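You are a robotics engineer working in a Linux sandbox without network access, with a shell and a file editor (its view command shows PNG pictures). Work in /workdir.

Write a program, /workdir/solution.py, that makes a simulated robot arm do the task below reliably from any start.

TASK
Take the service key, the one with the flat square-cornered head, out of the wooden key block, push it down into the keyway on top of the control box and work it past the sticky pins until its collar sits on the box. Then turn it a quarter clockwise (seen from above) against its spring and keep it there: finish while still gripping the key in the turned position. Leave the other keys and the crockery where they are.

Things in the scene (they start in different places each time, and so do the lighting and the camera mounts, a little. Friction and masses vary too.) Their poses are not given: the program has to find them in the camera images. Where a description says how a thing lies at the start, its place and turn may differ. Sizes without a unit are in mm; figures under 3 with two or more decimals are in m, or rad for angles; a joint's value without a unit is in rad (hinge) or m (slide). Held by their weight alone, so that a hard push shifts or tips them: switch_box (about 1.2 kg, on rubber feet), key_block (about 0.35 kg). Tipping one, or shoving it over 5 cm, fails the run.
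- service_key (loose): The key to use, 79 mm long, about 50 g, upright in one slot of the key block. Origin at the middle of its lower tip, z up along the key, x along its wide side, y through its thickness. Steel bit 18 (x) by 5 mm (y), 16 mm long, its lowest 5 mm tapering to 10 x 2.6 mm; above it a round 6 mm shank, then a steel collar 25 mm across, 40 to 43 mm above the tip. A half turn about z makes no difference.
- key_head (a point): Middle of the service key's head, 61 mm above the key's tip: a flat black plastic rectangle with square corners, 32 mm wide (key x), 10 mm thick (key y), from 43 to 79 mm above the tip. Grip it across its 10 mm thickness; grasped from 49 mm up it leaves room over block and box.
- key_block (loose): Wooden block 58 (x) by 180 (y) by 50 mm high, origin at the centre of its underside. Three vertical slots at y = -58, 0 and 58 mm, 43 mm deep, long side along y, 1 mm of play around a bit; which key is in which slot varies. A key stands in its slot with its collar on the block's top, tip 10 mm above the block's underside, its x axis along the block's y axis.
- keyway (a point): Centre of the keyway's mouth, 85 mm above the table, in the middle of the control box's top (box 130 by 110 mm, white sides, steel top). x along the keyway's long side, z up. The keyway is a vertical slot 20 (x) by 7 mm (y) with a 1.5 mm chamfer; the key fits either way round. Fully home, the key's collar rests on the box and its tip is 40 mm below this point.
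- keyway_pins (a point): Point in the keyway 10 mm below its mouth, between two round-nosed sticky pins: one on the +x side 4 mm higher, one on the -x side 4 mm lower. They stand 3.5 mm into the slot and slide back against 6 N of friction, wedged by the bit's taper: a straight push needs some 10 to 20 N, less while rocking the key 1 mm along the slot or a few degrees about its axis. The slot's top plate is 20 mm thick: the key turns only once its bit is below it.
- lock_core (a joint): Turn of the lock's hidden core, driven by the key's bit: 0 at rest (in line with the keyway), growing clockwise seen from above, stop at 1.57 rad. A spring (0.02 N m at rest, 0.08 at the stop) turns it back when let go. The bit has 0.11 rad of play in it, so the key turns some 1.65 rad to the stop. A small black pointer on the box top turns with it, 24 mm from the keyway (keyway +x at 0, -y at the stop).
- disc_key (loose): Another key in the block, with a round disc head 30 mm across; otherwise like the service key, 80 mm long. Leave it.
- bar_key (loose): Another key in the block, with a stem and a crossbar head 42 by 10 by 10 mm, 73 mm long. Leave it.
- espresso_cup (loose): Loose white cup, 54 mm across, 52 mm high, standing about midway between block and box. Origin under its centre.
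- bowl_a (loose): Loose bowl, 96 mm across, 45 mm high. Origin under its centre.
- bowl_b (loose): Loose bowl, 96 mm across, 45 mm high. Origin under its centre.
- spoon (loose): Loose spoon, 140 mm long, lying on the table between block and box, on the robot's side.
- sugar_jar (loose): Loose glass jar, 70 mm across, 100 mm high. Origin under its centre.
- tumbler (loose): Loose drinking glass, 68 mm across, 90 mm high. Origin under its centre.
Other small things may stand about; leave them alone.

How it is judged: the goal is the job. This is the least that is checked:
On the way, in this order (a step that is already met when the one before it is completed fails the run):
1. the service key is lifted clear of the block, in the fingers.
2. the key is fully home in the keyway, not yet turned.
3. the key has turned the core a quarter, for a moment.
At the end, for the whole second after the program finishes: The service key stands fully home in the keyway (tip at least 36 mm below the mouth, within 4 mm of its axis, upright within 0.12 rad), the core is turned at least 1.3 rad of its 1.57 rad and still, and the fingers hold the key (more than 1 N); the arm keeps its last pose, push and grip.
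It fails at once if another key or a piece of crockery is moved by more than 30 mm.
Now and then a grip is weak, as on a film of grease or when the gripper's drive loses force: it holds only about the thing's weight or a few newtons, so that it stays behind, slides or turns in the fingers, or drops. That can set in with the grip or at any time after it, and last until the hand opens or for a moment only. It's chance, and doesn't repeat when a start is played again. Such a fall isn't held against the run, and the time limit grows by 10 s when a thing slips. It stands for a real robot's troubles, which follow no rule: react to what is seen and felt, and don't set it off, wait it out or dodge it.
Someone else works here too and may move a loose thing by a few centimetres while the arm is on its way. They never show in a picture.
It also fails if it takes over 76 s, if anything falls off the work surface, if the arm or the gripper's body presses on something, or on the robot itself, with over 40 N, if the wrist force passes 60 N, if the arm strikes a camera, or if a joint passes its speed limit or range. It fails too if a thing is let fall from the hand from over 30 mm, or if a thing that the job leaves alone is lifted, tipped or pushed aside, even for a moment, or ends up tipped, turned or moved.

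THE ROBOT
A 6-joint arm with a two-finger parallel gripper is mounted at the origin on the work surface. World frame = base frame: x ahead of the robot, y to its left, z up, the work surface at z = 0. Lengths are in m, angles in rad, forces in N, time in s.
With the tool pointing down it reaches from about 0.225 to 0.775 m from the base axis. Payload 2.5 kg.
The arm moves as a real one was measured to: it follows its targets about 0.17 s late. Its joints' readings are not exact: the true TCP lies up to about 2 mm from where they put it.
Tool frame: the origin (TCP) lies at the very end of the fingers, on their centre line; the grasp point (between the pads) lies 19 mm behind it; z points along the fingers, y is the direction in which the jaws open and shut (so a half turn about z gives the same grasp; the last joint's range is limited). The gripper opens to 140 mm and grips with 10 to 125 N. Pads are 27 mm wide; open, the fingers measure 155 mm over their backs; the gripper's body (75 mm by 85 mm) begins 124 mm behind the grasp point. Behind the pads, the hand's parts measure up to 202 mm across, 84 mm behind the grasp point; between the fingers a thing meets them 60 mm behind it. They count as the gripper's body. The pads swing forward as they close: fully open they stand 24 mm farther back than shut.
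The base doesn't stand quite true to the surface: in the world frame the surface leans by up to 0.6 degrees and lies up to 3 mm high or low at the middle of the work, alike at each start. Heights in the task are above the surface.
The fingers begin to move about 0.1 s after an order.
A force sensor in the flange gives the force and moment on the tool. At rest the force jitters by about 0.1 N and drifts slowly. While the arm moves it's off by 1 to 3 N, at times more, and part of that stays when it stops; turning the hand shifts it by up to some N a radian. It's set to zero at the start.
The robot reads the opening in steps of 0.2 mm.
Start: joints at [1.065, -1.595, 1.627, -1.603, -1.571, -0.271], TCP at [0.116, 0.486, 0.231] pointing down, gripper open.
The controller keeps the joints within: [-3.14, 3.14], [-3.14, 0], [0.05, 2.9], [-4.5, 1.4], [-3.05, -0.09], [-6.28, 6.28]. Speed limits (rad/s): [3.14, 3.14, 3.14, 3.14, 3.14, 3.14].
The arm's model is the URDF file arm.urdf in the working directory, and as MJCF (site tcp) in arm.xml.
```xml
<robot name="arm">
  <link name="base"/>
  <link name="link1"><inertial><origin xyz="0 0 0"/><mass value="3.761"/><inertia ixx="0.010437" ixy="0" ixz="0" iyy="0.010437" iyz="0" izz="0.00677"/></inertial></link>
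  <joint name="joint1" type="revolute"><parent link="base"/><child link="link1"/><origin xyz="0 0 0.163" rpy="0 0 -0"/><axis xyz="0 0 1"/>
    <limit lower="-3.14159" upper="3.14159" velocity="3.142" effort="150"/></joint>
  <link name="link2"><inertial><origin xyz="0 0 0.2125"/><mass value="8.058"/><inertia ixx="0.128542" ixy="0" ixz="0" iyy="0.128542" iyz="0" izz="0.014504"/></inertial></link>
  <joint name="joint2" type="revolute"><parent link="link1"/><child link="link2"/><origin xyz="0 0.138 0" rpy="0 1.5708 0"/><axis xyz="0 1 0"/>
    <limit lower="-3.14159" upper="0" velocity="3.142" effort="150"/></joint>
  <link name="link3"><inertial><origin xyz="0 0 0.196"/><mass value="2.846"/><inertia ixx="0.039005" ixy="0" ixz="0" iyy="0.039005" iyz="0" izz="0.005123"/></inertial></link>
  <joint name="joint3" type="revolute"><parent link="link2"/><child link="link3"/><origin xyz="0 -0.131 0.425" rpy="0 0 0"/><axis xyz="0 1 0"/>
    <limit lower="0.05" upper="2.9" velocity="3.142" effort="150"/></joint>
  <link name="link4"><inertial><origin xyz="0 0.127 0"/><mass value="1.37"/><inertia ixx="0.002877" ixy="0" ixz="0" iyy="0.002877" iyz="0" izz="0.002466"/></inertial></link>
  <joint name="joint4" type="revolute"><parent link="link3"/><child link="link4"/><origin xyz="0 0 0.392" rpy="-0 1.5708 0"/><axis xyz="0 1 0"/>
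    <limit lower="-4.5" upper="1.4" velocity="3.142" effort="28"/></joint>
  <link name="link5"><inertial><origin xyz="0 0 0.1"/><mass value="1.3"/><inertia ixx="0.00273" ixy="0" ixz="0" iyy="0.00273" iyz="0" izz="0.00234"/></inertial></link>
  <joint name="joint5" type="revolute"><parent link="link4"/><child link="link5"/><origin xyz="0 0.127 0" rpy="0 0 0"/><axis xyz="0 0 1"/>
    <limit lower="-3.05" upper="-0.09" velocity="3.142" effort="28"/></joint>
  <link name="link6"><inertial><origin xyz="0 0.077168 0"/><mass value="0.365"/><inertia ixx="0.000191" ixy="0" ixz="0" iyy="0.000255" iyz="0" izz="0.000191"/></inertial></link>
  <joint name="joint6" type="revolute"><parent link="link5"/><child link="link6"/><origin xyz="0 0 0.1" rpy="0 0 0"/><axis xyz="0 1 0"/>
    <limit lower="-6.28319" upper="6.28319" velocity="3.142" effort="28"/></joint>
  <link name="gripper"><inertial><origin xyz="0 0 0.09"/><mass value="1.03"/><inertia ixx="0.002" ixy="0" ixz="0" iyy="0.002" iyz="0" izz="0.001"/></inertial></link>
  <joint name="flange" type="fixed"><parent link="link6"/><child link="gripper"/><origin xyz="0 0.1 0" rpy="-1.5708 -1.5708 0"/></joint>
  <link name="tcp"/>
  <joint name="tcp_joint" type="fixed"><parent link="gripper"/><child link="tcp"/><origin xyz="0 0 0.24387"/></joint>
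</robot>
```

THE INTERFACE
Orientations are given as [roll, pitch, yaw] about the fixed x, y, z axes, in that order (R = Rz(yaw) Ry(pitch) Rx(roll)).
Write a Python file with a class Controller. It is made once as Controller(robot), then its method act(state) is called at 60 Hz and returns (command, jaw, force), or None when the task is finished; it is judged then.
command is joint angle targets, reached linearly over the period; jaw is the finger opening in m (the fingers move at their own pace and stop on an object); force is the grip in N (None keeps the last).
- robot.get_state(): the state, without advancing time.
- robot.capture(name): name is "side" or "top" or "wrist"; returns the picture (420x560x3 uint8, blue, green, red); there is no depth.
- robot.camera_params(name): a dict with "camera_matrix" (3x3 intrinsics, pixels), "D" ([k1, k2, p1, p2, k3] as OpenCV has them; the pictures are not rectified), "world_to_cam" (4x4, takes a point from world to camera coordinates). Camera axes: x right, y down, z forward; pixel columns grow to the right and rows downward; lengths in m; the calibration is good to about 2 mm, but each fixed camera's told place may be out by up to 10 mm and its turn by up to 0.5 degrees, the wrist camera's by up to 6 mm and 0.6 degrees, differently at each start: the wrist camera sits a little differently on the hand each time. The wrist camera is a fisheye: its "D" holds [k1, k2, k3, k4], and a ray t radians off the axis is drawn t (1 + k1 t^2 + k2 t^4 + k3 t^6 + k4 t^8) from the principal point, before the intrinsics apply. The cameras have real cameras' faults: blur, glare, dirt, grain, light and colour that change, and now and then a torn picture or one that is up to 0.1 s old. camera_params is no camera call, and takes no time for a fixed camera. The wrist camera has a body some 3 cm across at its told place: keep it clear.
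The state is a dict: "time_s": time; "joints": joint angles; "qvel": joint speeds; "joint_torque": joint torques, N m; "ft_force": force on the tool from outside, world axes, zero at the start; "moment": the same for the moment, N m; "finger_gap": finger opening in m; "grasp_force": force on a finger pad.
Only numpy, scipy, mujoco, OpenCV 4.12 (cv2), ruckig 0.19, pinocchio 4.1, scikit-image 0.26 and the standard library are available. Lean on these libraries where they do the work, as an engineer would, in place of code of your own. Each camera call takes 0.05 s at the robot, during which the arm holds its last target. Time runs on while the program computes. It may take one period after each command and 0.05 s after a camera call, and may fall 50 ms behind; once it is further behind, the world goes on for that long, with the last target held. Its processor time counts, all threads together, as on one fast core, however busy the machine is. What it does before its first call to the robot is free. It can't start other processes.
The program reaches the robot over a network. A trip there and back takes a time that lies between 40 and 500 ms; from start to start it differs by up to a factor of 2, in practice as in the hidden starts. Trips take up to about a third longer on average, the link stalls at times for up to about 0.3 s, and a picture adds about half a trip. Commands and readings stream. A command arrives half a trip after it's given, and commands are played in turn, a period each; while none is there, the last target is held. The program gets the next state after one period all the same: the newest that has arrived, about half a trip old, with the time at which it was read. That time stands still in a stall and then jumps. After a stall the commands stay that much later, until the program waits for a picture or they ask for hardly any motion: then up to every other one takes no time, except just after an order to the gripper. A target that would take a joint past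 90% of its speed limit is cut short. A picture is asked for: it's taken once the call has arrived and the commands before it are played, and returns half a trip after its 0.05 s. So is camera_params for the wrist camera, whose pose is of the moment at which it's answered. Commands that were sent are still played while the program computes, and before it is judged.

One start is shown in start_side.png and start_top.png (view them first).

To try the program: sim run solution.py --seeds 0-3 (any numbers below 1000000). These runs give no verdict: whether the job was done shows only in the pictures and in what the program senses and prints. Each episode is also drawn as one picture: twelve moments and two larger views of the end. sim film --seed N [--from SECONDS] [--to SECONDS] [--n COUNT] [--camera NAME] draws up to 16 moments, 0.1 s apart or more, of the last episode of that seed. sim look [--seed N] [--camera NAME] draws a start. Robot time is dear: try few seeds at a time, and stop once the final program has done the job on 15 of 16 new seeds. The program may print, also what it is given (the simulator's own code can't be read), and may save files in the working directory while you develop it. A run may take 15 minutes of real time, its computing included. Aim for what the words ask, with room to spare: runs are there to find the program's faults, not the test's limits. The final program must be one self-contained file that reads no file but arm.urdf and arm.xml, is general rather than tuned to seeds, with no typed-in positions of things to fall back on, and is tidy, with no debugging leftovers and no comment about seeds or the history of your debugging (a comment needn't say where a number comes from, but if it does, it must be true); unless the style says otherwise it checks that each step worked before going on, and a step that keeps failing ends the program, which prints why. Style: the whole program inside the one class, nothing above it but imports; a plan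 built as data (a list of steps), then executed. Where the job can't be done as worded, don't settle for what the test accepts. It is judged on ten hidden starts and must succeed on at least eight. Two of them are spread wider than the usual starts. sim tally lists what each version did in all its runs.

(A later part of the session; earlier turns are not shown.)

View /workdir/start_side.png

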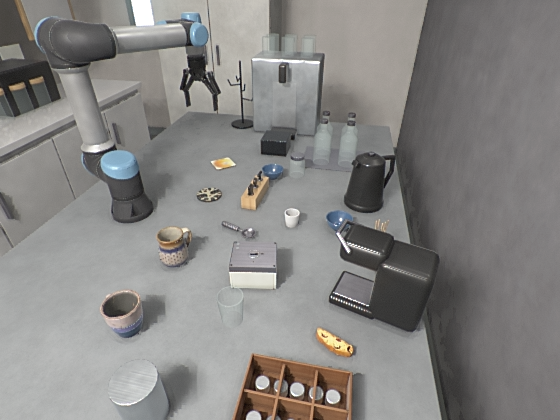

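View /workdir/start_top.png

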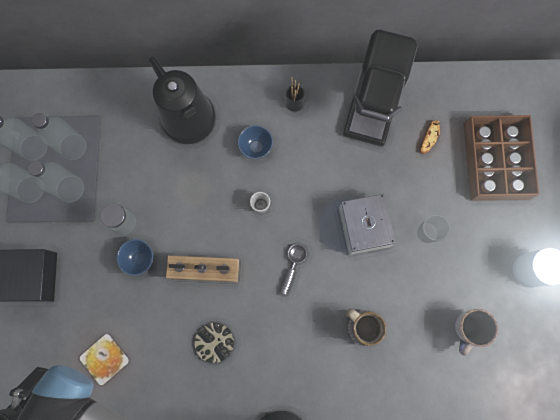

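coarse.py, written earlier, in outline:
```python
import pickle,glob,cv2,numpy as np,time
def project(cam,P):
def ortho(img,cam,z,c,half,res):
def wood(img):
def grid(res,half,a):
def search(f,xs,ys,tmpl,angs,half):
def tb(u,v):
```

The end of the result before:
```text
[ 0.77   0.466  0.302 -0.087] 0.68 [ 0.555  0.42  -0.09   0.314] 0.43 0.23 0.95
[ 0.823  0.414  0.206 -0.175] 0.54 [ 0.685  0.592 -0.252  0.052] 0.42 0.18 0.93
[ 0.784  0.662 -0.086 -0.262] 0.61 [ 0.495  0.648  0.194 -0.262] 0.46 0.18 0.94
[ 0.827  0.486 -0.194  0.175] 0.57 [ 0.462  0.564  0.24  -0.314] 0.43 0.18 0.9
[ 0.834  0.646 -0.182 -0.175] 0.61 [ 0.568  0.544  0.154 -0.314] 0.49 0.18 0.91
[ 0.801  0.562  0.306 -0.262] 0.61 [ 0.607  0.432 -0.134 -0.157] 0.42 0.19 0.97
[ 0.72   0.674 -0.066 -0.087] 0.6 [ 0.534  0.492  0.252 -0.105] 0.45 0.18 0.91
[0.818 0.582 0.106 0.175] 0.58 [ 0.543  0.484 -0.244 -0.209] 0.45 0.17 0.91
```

```bash
cd /workdir; cat > gather.py <<'E'
import numpy as np, pickle, time, mujoco, cv2
from scipy.spatial.transform import Rotation as Rot
E
sed -n '2,/^if __name__/p' coarse.py | head -n -1 >> gather.py; cat >> gather.py <<'E'
class Controller:
    def __init__(s, robot):
        s.r=robot; s.m=mujoco.MjModel.from_xml_path('arm.xml'); s.d=mujoco.MjData(s.m); s.g=s.run(); s.jaw=.14; s.q=None; s.shots=[]; s.log=[]
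    def fk(s,q):
        s.d.qpos[:]=q; mujoco.mj_kinematics(s.m,s.d); T=np.eye(4);T[:3,:3]=s.d.site_xmat[0].reshape(3,3);T[:3,3]=s.d.site_xpos[0];return T
    def ik(s,p):
        R=Rot.from_euler('xyz',[np.pi,0,p[3]]).as_matrix();q=s.q.copy();J=np.zeros((6,6))
        for _ in range(3):
            T=s.fk(q);mujoco.mj_comPos(s.m,s.d);mujoco.mj_jacSite(s.m,s.d,J[:3],J[3:],0)
            q+=np.linalg.solve(J,np.r_[p[:3]-T[:3,3],Rot.from_matrix(R@T[:3,:3].T).as_rotvec()])
        return q
    def move(s,p,v=.35):
        p=np.array(p);p0=s.p;T=max(.4,1.5*np.linalg.norm(p[:3]-p0[:3])/v,abs(p[3]-p0[3])/1.2);n=int(T*60)
        for i in range(1,n+1):
            t=i/n;s.p=p0+(p-p0)*t**3*(10-15*t+6*t*t);s.q=s.ik(s.p);yield
    def shot(s,tag,wait=24):
        for _ in range(wait): yield
        im=s.r.capture('wrist');st=s.r.get_state();c=s.r.camera_params('wrist')
        s.shots.append(dict(tag=tag,img=im,cam=c,T=s.fk(st['joints']),Tc=s.fk(s.q),st=st))
    def run(s):
        s.q=s.st['joints'].copy();T=s.fk(s.q);s.p=np.r_[T[:3,3],np.arctan2(T[1,0],T[0,0])]
        d={}
        for n in('top','side'): d[n]=s.r.capture(n); d[n+'_p']=s.r.camera_params(n)
        o,xs,ys=ortho(np.clip(wood(d['top'])/.35,0,1),d['top_p'],.05,(.5,0),(.25,.45),.004)
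        b=search(o,xs,ys,tb,np.arange(-45,45,5)*np.pi/180,.13)[0][1:]
        g=np.log(cv2.cvtColor(d['top'],cv2.COLOR_BGR2GRAY).astype(np.float32)+10)
        bh=np.clip(cv2.morphologyEx(cv2.GaussianBlur(g,(0,0),.6),cv2.MORPH_BLACKHAT,np.ones((5,5))),0,.25)/.25
        o,xs,ys=ortho(bh,d['top_p'],.085,(.52,0),(.22,.42),.002)
        x=search(o,xs,ys,tx,np.arange(-45,45,3)*np.pi/180,.09)[0][1:]
        d['blk']=b;d['box']=x
        yield from s.move([x[0],x[1],.2,x[2]+np.pi/2]);yield from s.shot('box_hi')
        for a in (0,1,2):
            yield from s.move([x[0],x[1],.14,x[2]+a*np.pi/2]);yield from s.shot('box%d'%a)
        s.jaw=.01
        yield from s.move([x[0],x[1],.155,x[2]+np.pi]);yield from s.shot('boxc',80)
        s.jaw=.14
        yield from s.move([x[0],x[1],.18,x[2]+np.pi])
        yield from s.move([b[0]-.14*np.cos(b[2]),b[1]-.14*np.sin(b[2])-.05,.17,b[2]+np.pi/2]);yield from s.shot('id')
        yield from s.move([b[0],b[1],.14,b[2]+np.pi/2]);yield from s.shot('blk')
        s.jaw=.04
        yield from s.move([b[0],b[1],.115,b[2]+np.pi/2]);yield from s.shot('blk2',60)
        d['shots']=s.shots;d['log']=s.log
        pickle.dump(d,open(f'data/g_{time.time():.3f}.pkl','wb'));print(b,x)
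    def act(s, st):
        s.st=st
        try: next(s.g)
        except StopIteration: return None
        s.log.append((st,s.q.copy()))
        return s.q,s.jaw,40
E
time sim run gather.py --seeds 0-3
```

```text
seed 0: ran (21.1 s, 0.1 s of it while the program computed)
  peaks (forces smoothed over 0.04 s; joint_speed as a share of its limit): {'wrist_N': 1.99, 'joint_speed': 0.69}
  printed:
    (np.float64(0.4860000000000002), np.float64(-0.19399999999999978), np.float64(0.17453292519943295)) (np.float64(0.5640000000000003), np.float64(0.2400000000000006), np.float64(-0.3141592653589793))
seed 1: ran (20.71 s, 0.1 s of it while the program computed)
  peaks (forces smoothed over 0.04 s; joint_speed as a share of its limit): {'wrist_N': 2.15, 'joint_speed': 0.89}
  printed:
    (np.float64(0.4660000000000002), np.float64(0.30200000000000066), np.float64(-0.08726646259971647)) (np.float64(0.42000000000000015), np.float64(-0.08999999999999969), np.float64(0.3141592653589793))
seed 2: ran (18.69 s, 0.1 s of it while the program computed)
  peaks (forces smoothed over 0.04 s; joint_speed as a share of its limit): {'wrist_N': 2.24, 'joint_speed': 0.69}; upsets: ['switch_box was moved 19 mm at 4.4 s']
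  printed:
    (np.float64(0.6620000000000004), np.float64(-0.08599999999999969), np.float64(-0.2617993877991494)) (np.float64(0.6480000000000004), np.float64(0.19400000000000056), np.float64(-0.2617993877991494))
seed 3: ran (21.67 s, 0.13 s of it while the program computed)
  peaks (forces smoothed over 0.04 s; joint_speed as a share of its limit): {'wrist_N': 2.2, 'joint_speed': 0.69}; upsets: ['switch_box was moved 25 mm at 3.3 s']
  printed:
    (np.float64(0.41400000000000015), np.float64(0.20600000000000057), np.float64(-0.17453292519943295)) (np.float64(0.5920000000000003), np.float64(-0.25199999999999984), np.float64(0.05235987755982988))
seed 0 drawn, picture: /workdir/pics/film_12_0.png
seed 1 drawn, picture: /workdir/pics/film_12_1.png
seed 2 drawn, picture: /workdir/pics/film_12_2.png
seed 3 drawn, picture: /workdir/pics/film_12_3.png
4 run

real	1m23.026s
user	0m0.064s
sys	0m0.022s
```

```bash
cd /workdir; cat > v3.py <<'E'
import pickle,glob,cv2,numpy as np
np.set_printoptions(precision=2,suppress=True,linewidth=150)
for i,f in enumerate(sorted(glob.glob('data/g_*.pkl'))):
    d=pickle.load(open(f,'rb'));a=[s['img'] for s in d['shots']]+[d['top']]
    cv2.imwrite(f'm{i}.png',np.vstack([np.hstack(a[i:i+3]) for i in (0,3,6)]))
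    for s in d['shots']:
        X=np.linalg.inv(s['T'])@np.linalg.inv(s['cam']['world_to_cam'])
        print(s['tag'],(s['T']-s['Tc'])[:3,3]*1e3,X[:3,3]*1e3,s['st']['ft_force'],s['st']['moment'],s['st']['finger_gap'])
E
python3 v3.py
```

View /workdir/m0.png

View /workdir/m1.png

View /workdir/pics/film_12_2.png

```text
box_hi [-0.02 -0.    0.01] [  78.54  -17.54 -224.28] [ 0.87 -0.72  0.76] [ 0.01 -0.01 -0.  ] 0.14004
box0 [ 0. -0.  0.] [  78.53  -17.55 -224.29] [-2.49 -1.07  0.66] [-0.   -0.02 -0.03] 0.14004
box1 [ 0.01 -0.01  0.01] [  78.54  -17.56 -224.28] [-0.19  0.38 -0.22] [ 0.01 -0.01 -0.  ] 0.14004
box2 [0.01 0.01 0.02] [  78.53  -17.57 -224.27] [-0.91  1.13  0.56] [ 0.01 -0.02  0.02] 0.14004
boxc [-0.02  0.02 -0.  ] [  78.52  -17.56 -224.29] [-0.39  1.28 -0.51] [-0.01 -0.01  0.01] 0.01008
id [-0.01  0.02 -0.01] [  78.52  -17.54 -224.3 ] [ 0.38 -0.13 -0.35] [0.01 0.   0.  ] 0.14004
blk [-0.08 -0.01  0.01] [  78.56  -17.5  -224.28] [ 0.08 -0.15  0.91] [ 0.   -0.02 -0.  ] 0.14004
blk2 [ 0.01 -0.    0.03] [  78.54  -17.55 -224.26] [ 0.36 -0.36 -0.24] [ 0.01 -0.   -0.  ] 0.03996
box_hi [-0. -0.  0.] [  78.53  -17.55 -224.29] [ 1.1   3.17 -0.63] [ 0.01 -0.02 -0.02] 0.14004
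box0 [ 0.01 -0.01  0.01] [  78.54  -17.55 -224.28] [-4.17  0.07  0.13] [0.01 0.01 0.01] 0.14004
box1 [-0.   -0.   -0.01] [  78.54  -17.56 -224.3 ] [1.6  2.23 0.5 ] [ 0.04 -0.01 -0.03] 0.14004
box2 [-0.  0.  0.] [  78.53  -17.56 -224.29] [-0.33  7.53  0.62] [ 0.04 -0.   -0.12] 0.14004
boxc [ 0.   -0.01  0.01] [  78.53  -17.55 -224.29] [-0.53  7.03 -0.73] [ 0.04 -0.02 -0.12] 0.01008
id [ 0.02 -0.02  0.02] [  78.56  -17.56 -224.27] [ 0.15  0.21 -0.62] [ 0. -0. -0.] 0.14004
blk [-0.04 -0.02  0.01] [  78.55  -17.52 -224.29] [-0.05  1.28  0.85] [ 0.02 -0.01  0.  ] 0.14004
blk2 [-0.01  0.01 -0.02] [  78.52  -17.54 -224.31] [0.59 0.1  0.55] [ 0.01 -0.01 -0.01] 0.03996
box_hi [ 0.    0.01 -0.  ] [  78.52  -17.55 -224.3 ] [ 0.16 -0.16 -0.05] [ 0. -0. -0.] 0.14004
box0 [-0.    0.01 -0.02] [  78.53  -17.54 -224.32] [ 4.33 -7.32 -0.43] [-0.24 -0.15 -0.07] 0.14004
box1 [ 0.01 -0.    0.01] [  78.54  -17.57 -224.29] [ 1.17  0.93 -0.41] [ 0.03 -0.04 -0.02] 0.14004
box2 [ 0.01 -0.    0.02] [  78.54  -17.56 -224.27] [-7.28 -4.46  0.65] [-0.15  0.24 -0.03] 0.14004
boxc [-0.01 -0.02 -0.01] [  78.54  -17.55 -224.3 ] [-7.34 -4.21 -1.25] [-0.13  0.25 -0.05] 0.01008
id [ 0.   -0.01  0.01] [  78.53  -17.56 -224.29] [-2.29  0.98 -0.7 ] [ 0.04  0.05 -0.01] 0.14004
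blk [-0.03 -0.01 -0.01] [  78.55  -17.53 -224.3 ] [-3.25 -0.94 -1.36] [-0.03  0.09  0.02] 0.14004
blk2 [-0.01  0.01 -0.02] [  78.53  -17.56 -224.31] [-2.85  0.24 -0.55] [0.01 0.08 0.  ] 0.03996
box_hi [-0.01  0.02  0.  ] [  78.52  -17.55 -224.29] [-1.3   0.4  -0.84] [0.01 0.01 0.01] 0.14004
box0 [-0.01  0.02 -0.02] [  78.54  -17.54 -224.32] [-0.64 -1.67 -0.33] [-0.02  0.   -0.01] 0.14004
box1 [-0. -0.  0.] [  78.54  -17.56 -224.29] [-0.58 -0.02 -0.43] [0. 0. 0.] 0.14004
box2 [-0.01  0.01 -0.01] [  78.53  -17.57 -224.3 ] [-2.33 -0.91 -0.86] [0.   0.01 0.01] 0.14004
boxc [0.02 0.01 0.02] [  78.55  -17.57 -224.28] [-1.59 -0.69 -1.34] [-0.01  0.    0.01] 0.01008
id [ 0.   -0.02 -0.01] [  78.55  -17.57 -224.3 ] [-1.03 -0.23 -1.1 ] [-0.01  0.01  0.  ] 0.14004
blk [-0.05 -0.01  0.02] [  78.54  -17.51 -224.28] [ 0.65 -0.71 -0.25] [-0.01 -0.01 -0.01] 0.14004
blk2 [-0.01  0.01 -0.  ] [  78.53  -17.55 -224.3 ] [-0.27 -0.58  0.44] [-0.  0.  0.] 0.03996
```

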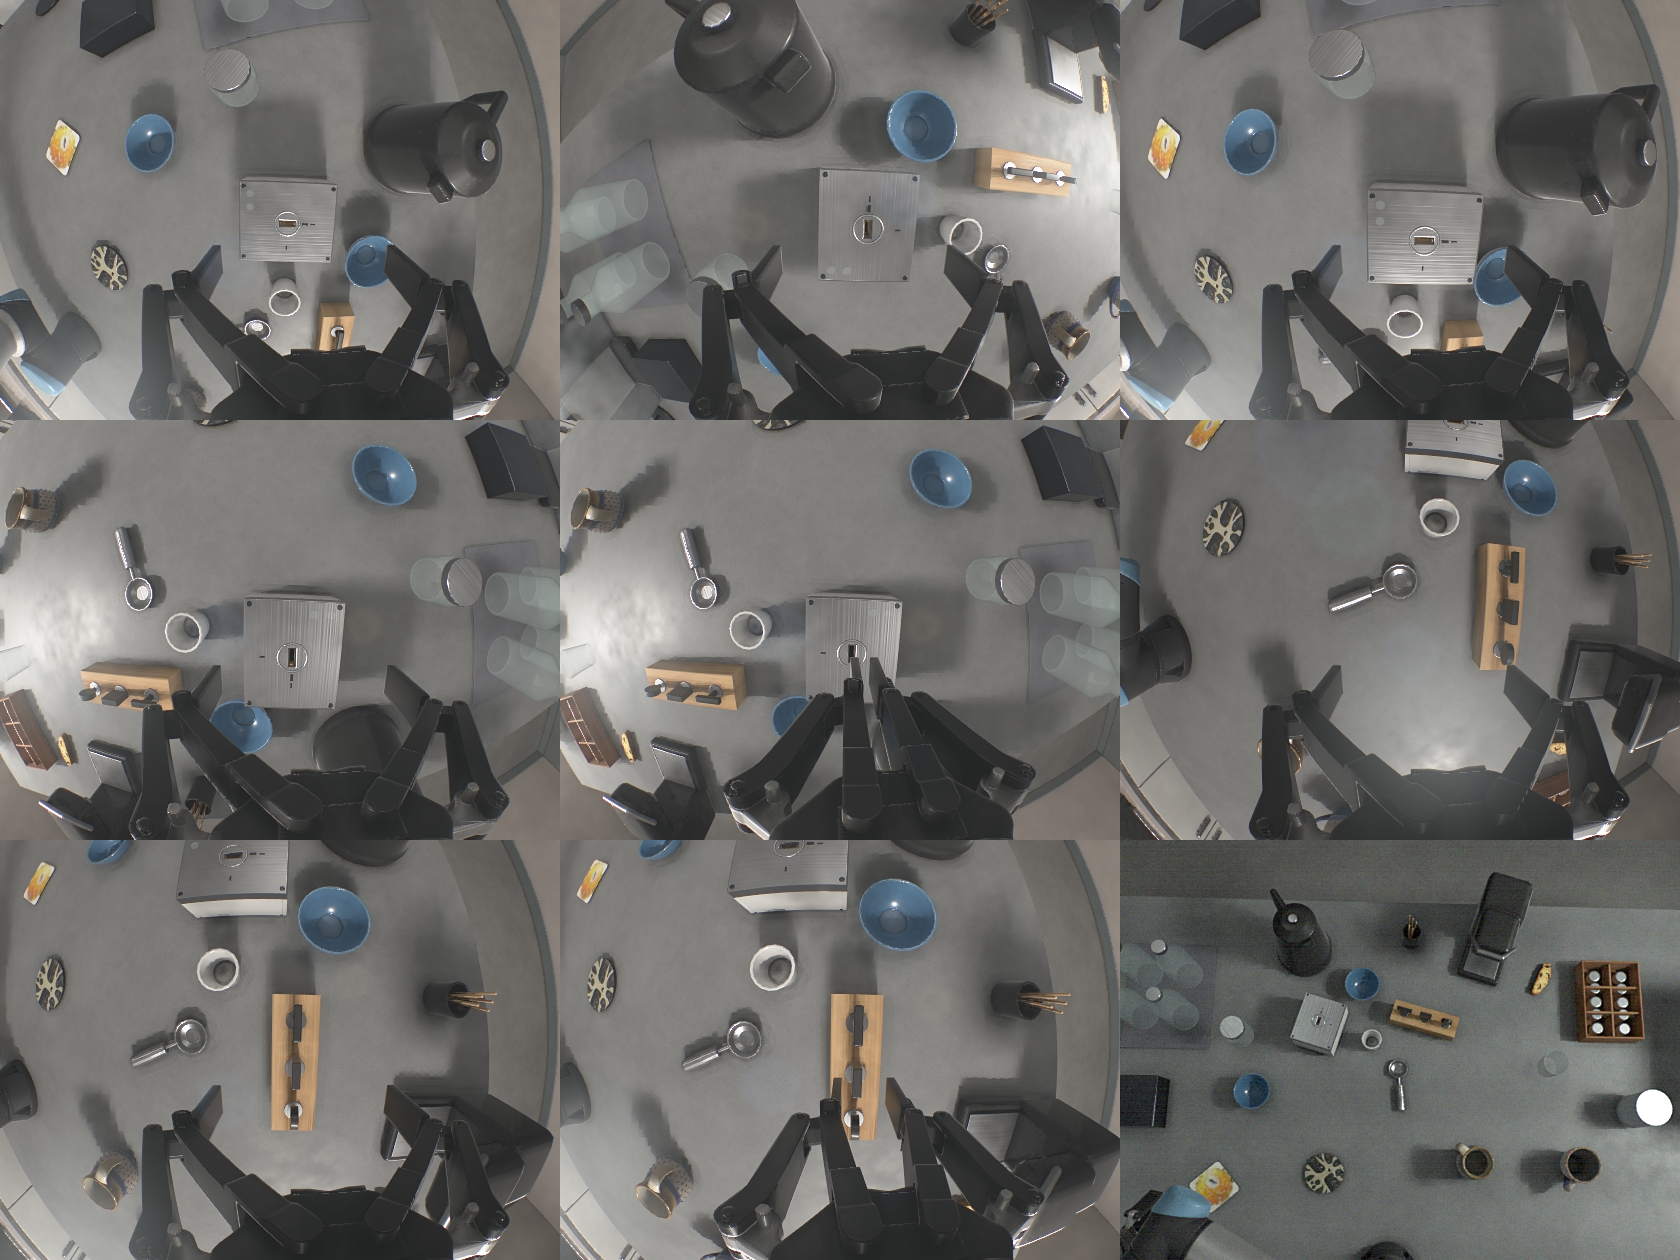

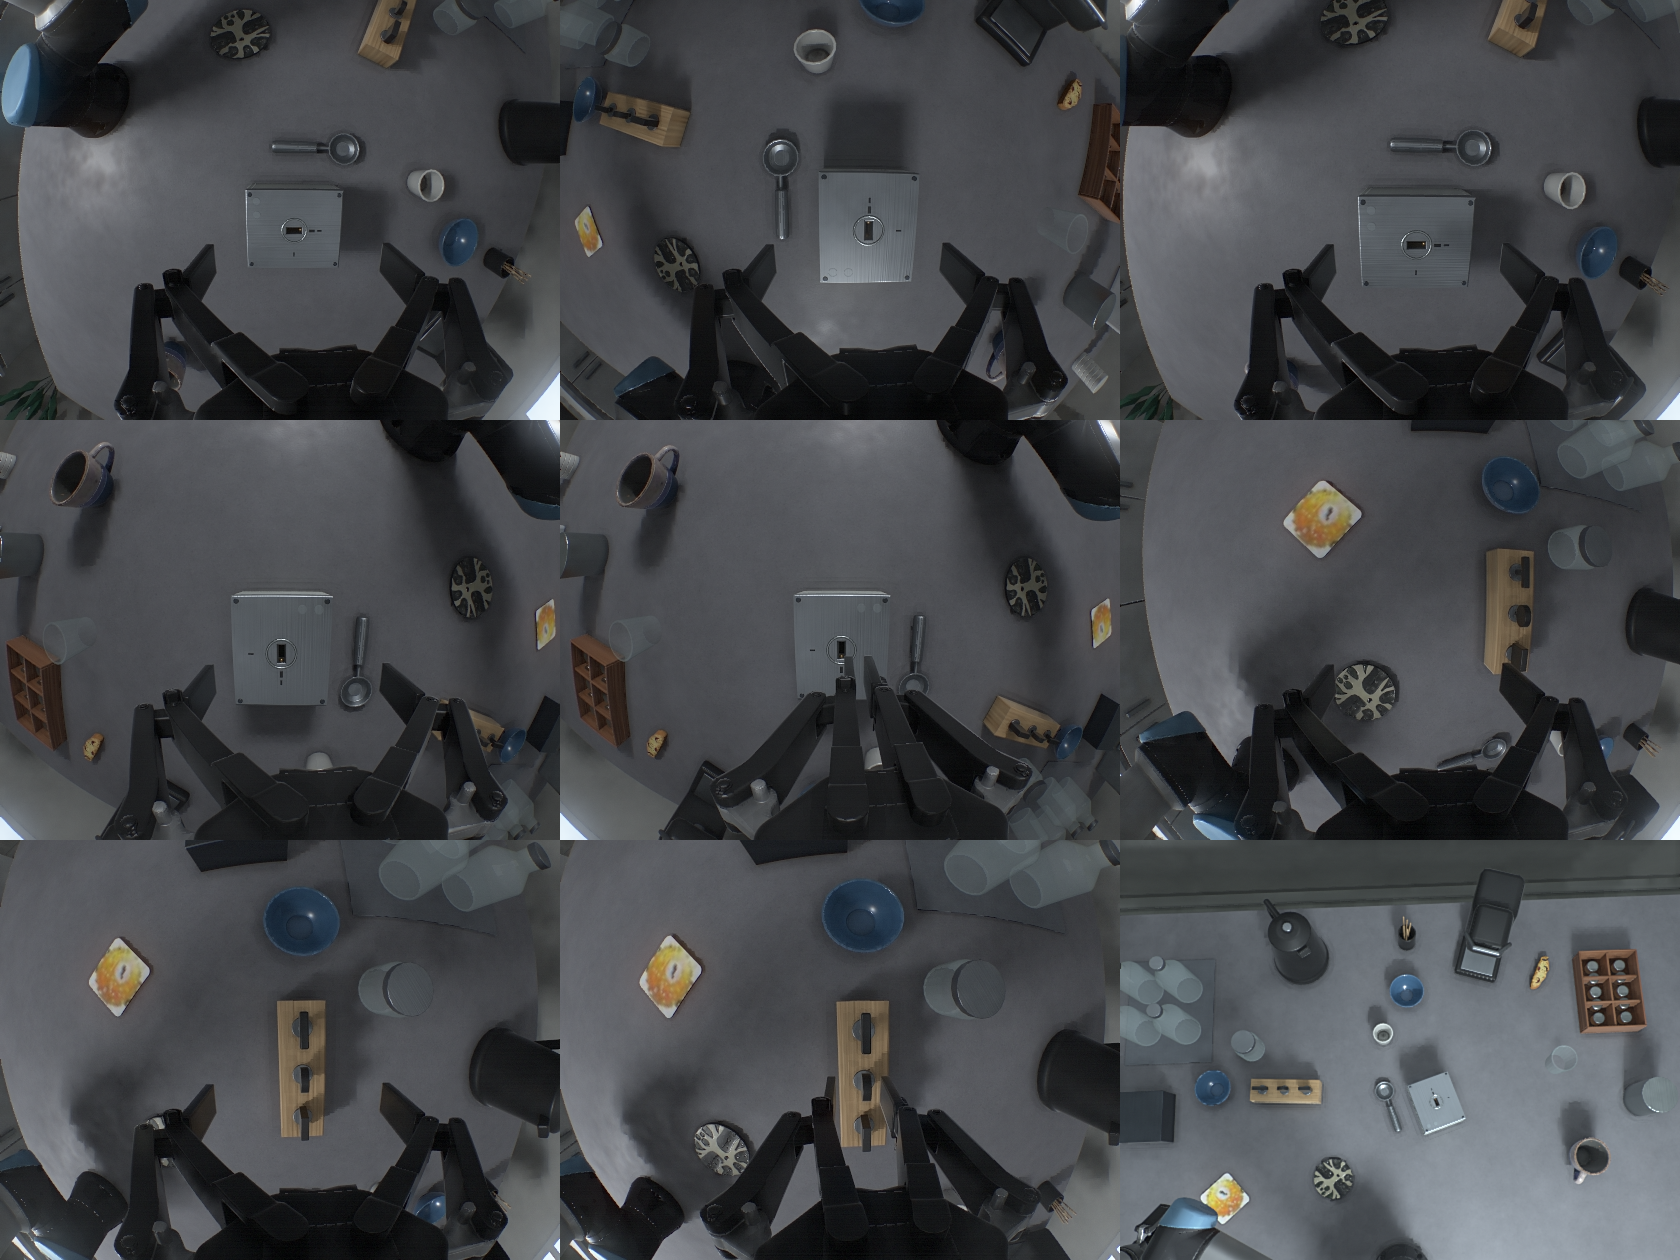

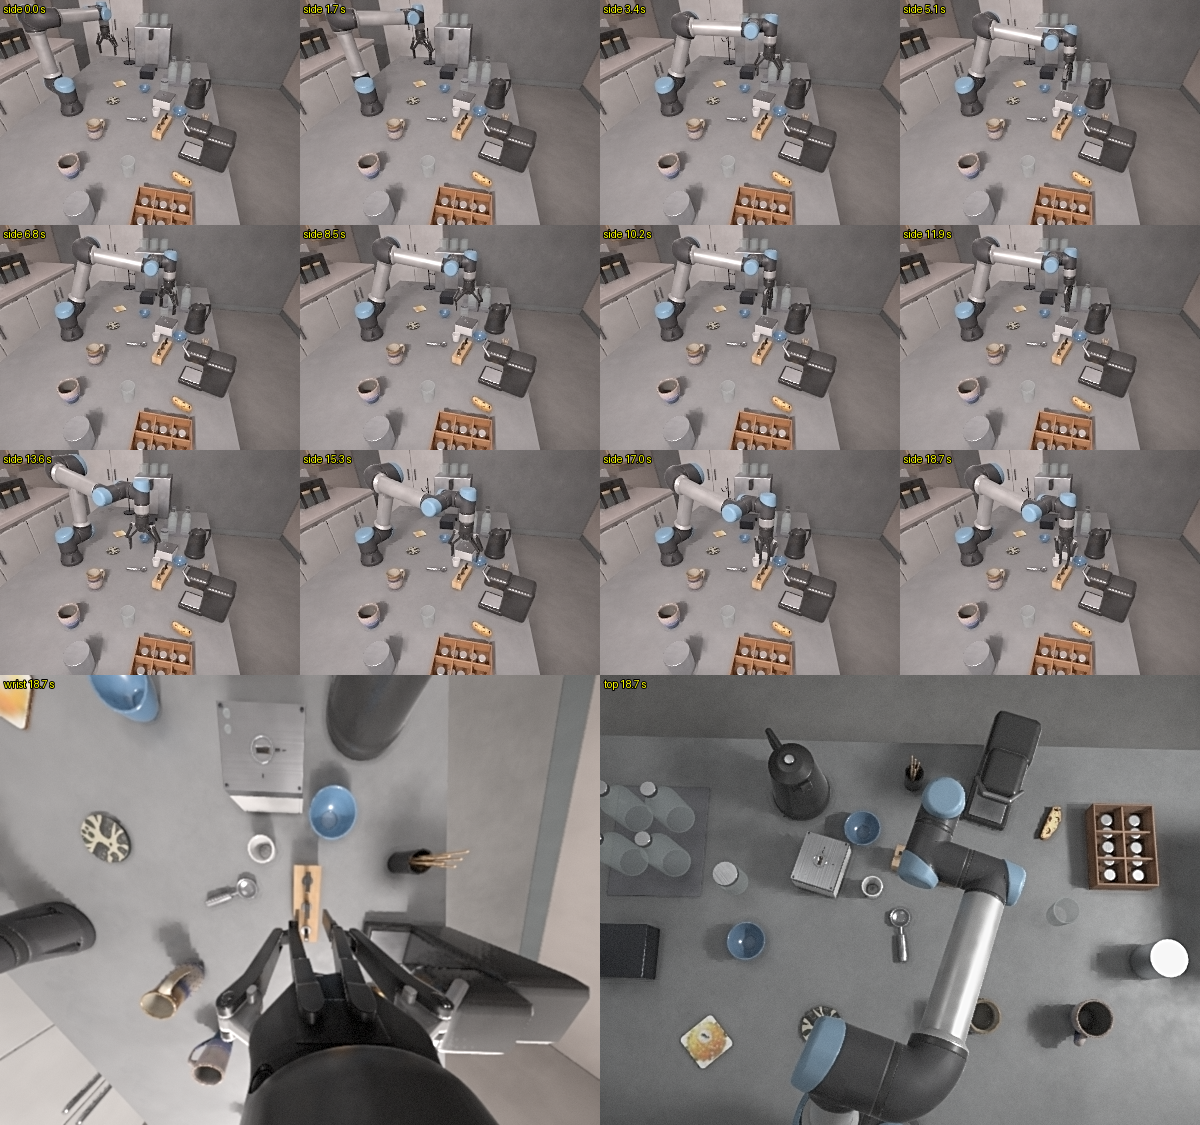

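```bash
cd /workdir; cat > v4.py <<'E'
import pickle,glob,cv2,numpy as np
from coarse import *
rows=[]
for i,f in enumerate(sorted(glob.glob('data/g_*.pkl'))):
    d=pickle.load(open(f,'rb'));S={s['tag']:s for s in d['shots']}
    r=[]
    for t,c,z in(('box0','box',.085),('boxc','box',.085),('id','blk',.06),('blk2','blk',.06)):
        s=S[t];u=project(s['cam'],np.array([[d[c][0],d[c][1],z]]))[0].astype(int)
        r.append(cv2.resize(s['img'][u[1]-75:u[1]+75,u[0]-75:u[0]+75],None,fx=3,fy=3,interpolation=cv2.INTER_CUBIC))
    rows.append(np.hstack(r))
cv2.imwrite('m.png',np.vstack(rows))
E
python3 v4.py
```

View /workdir/m.png

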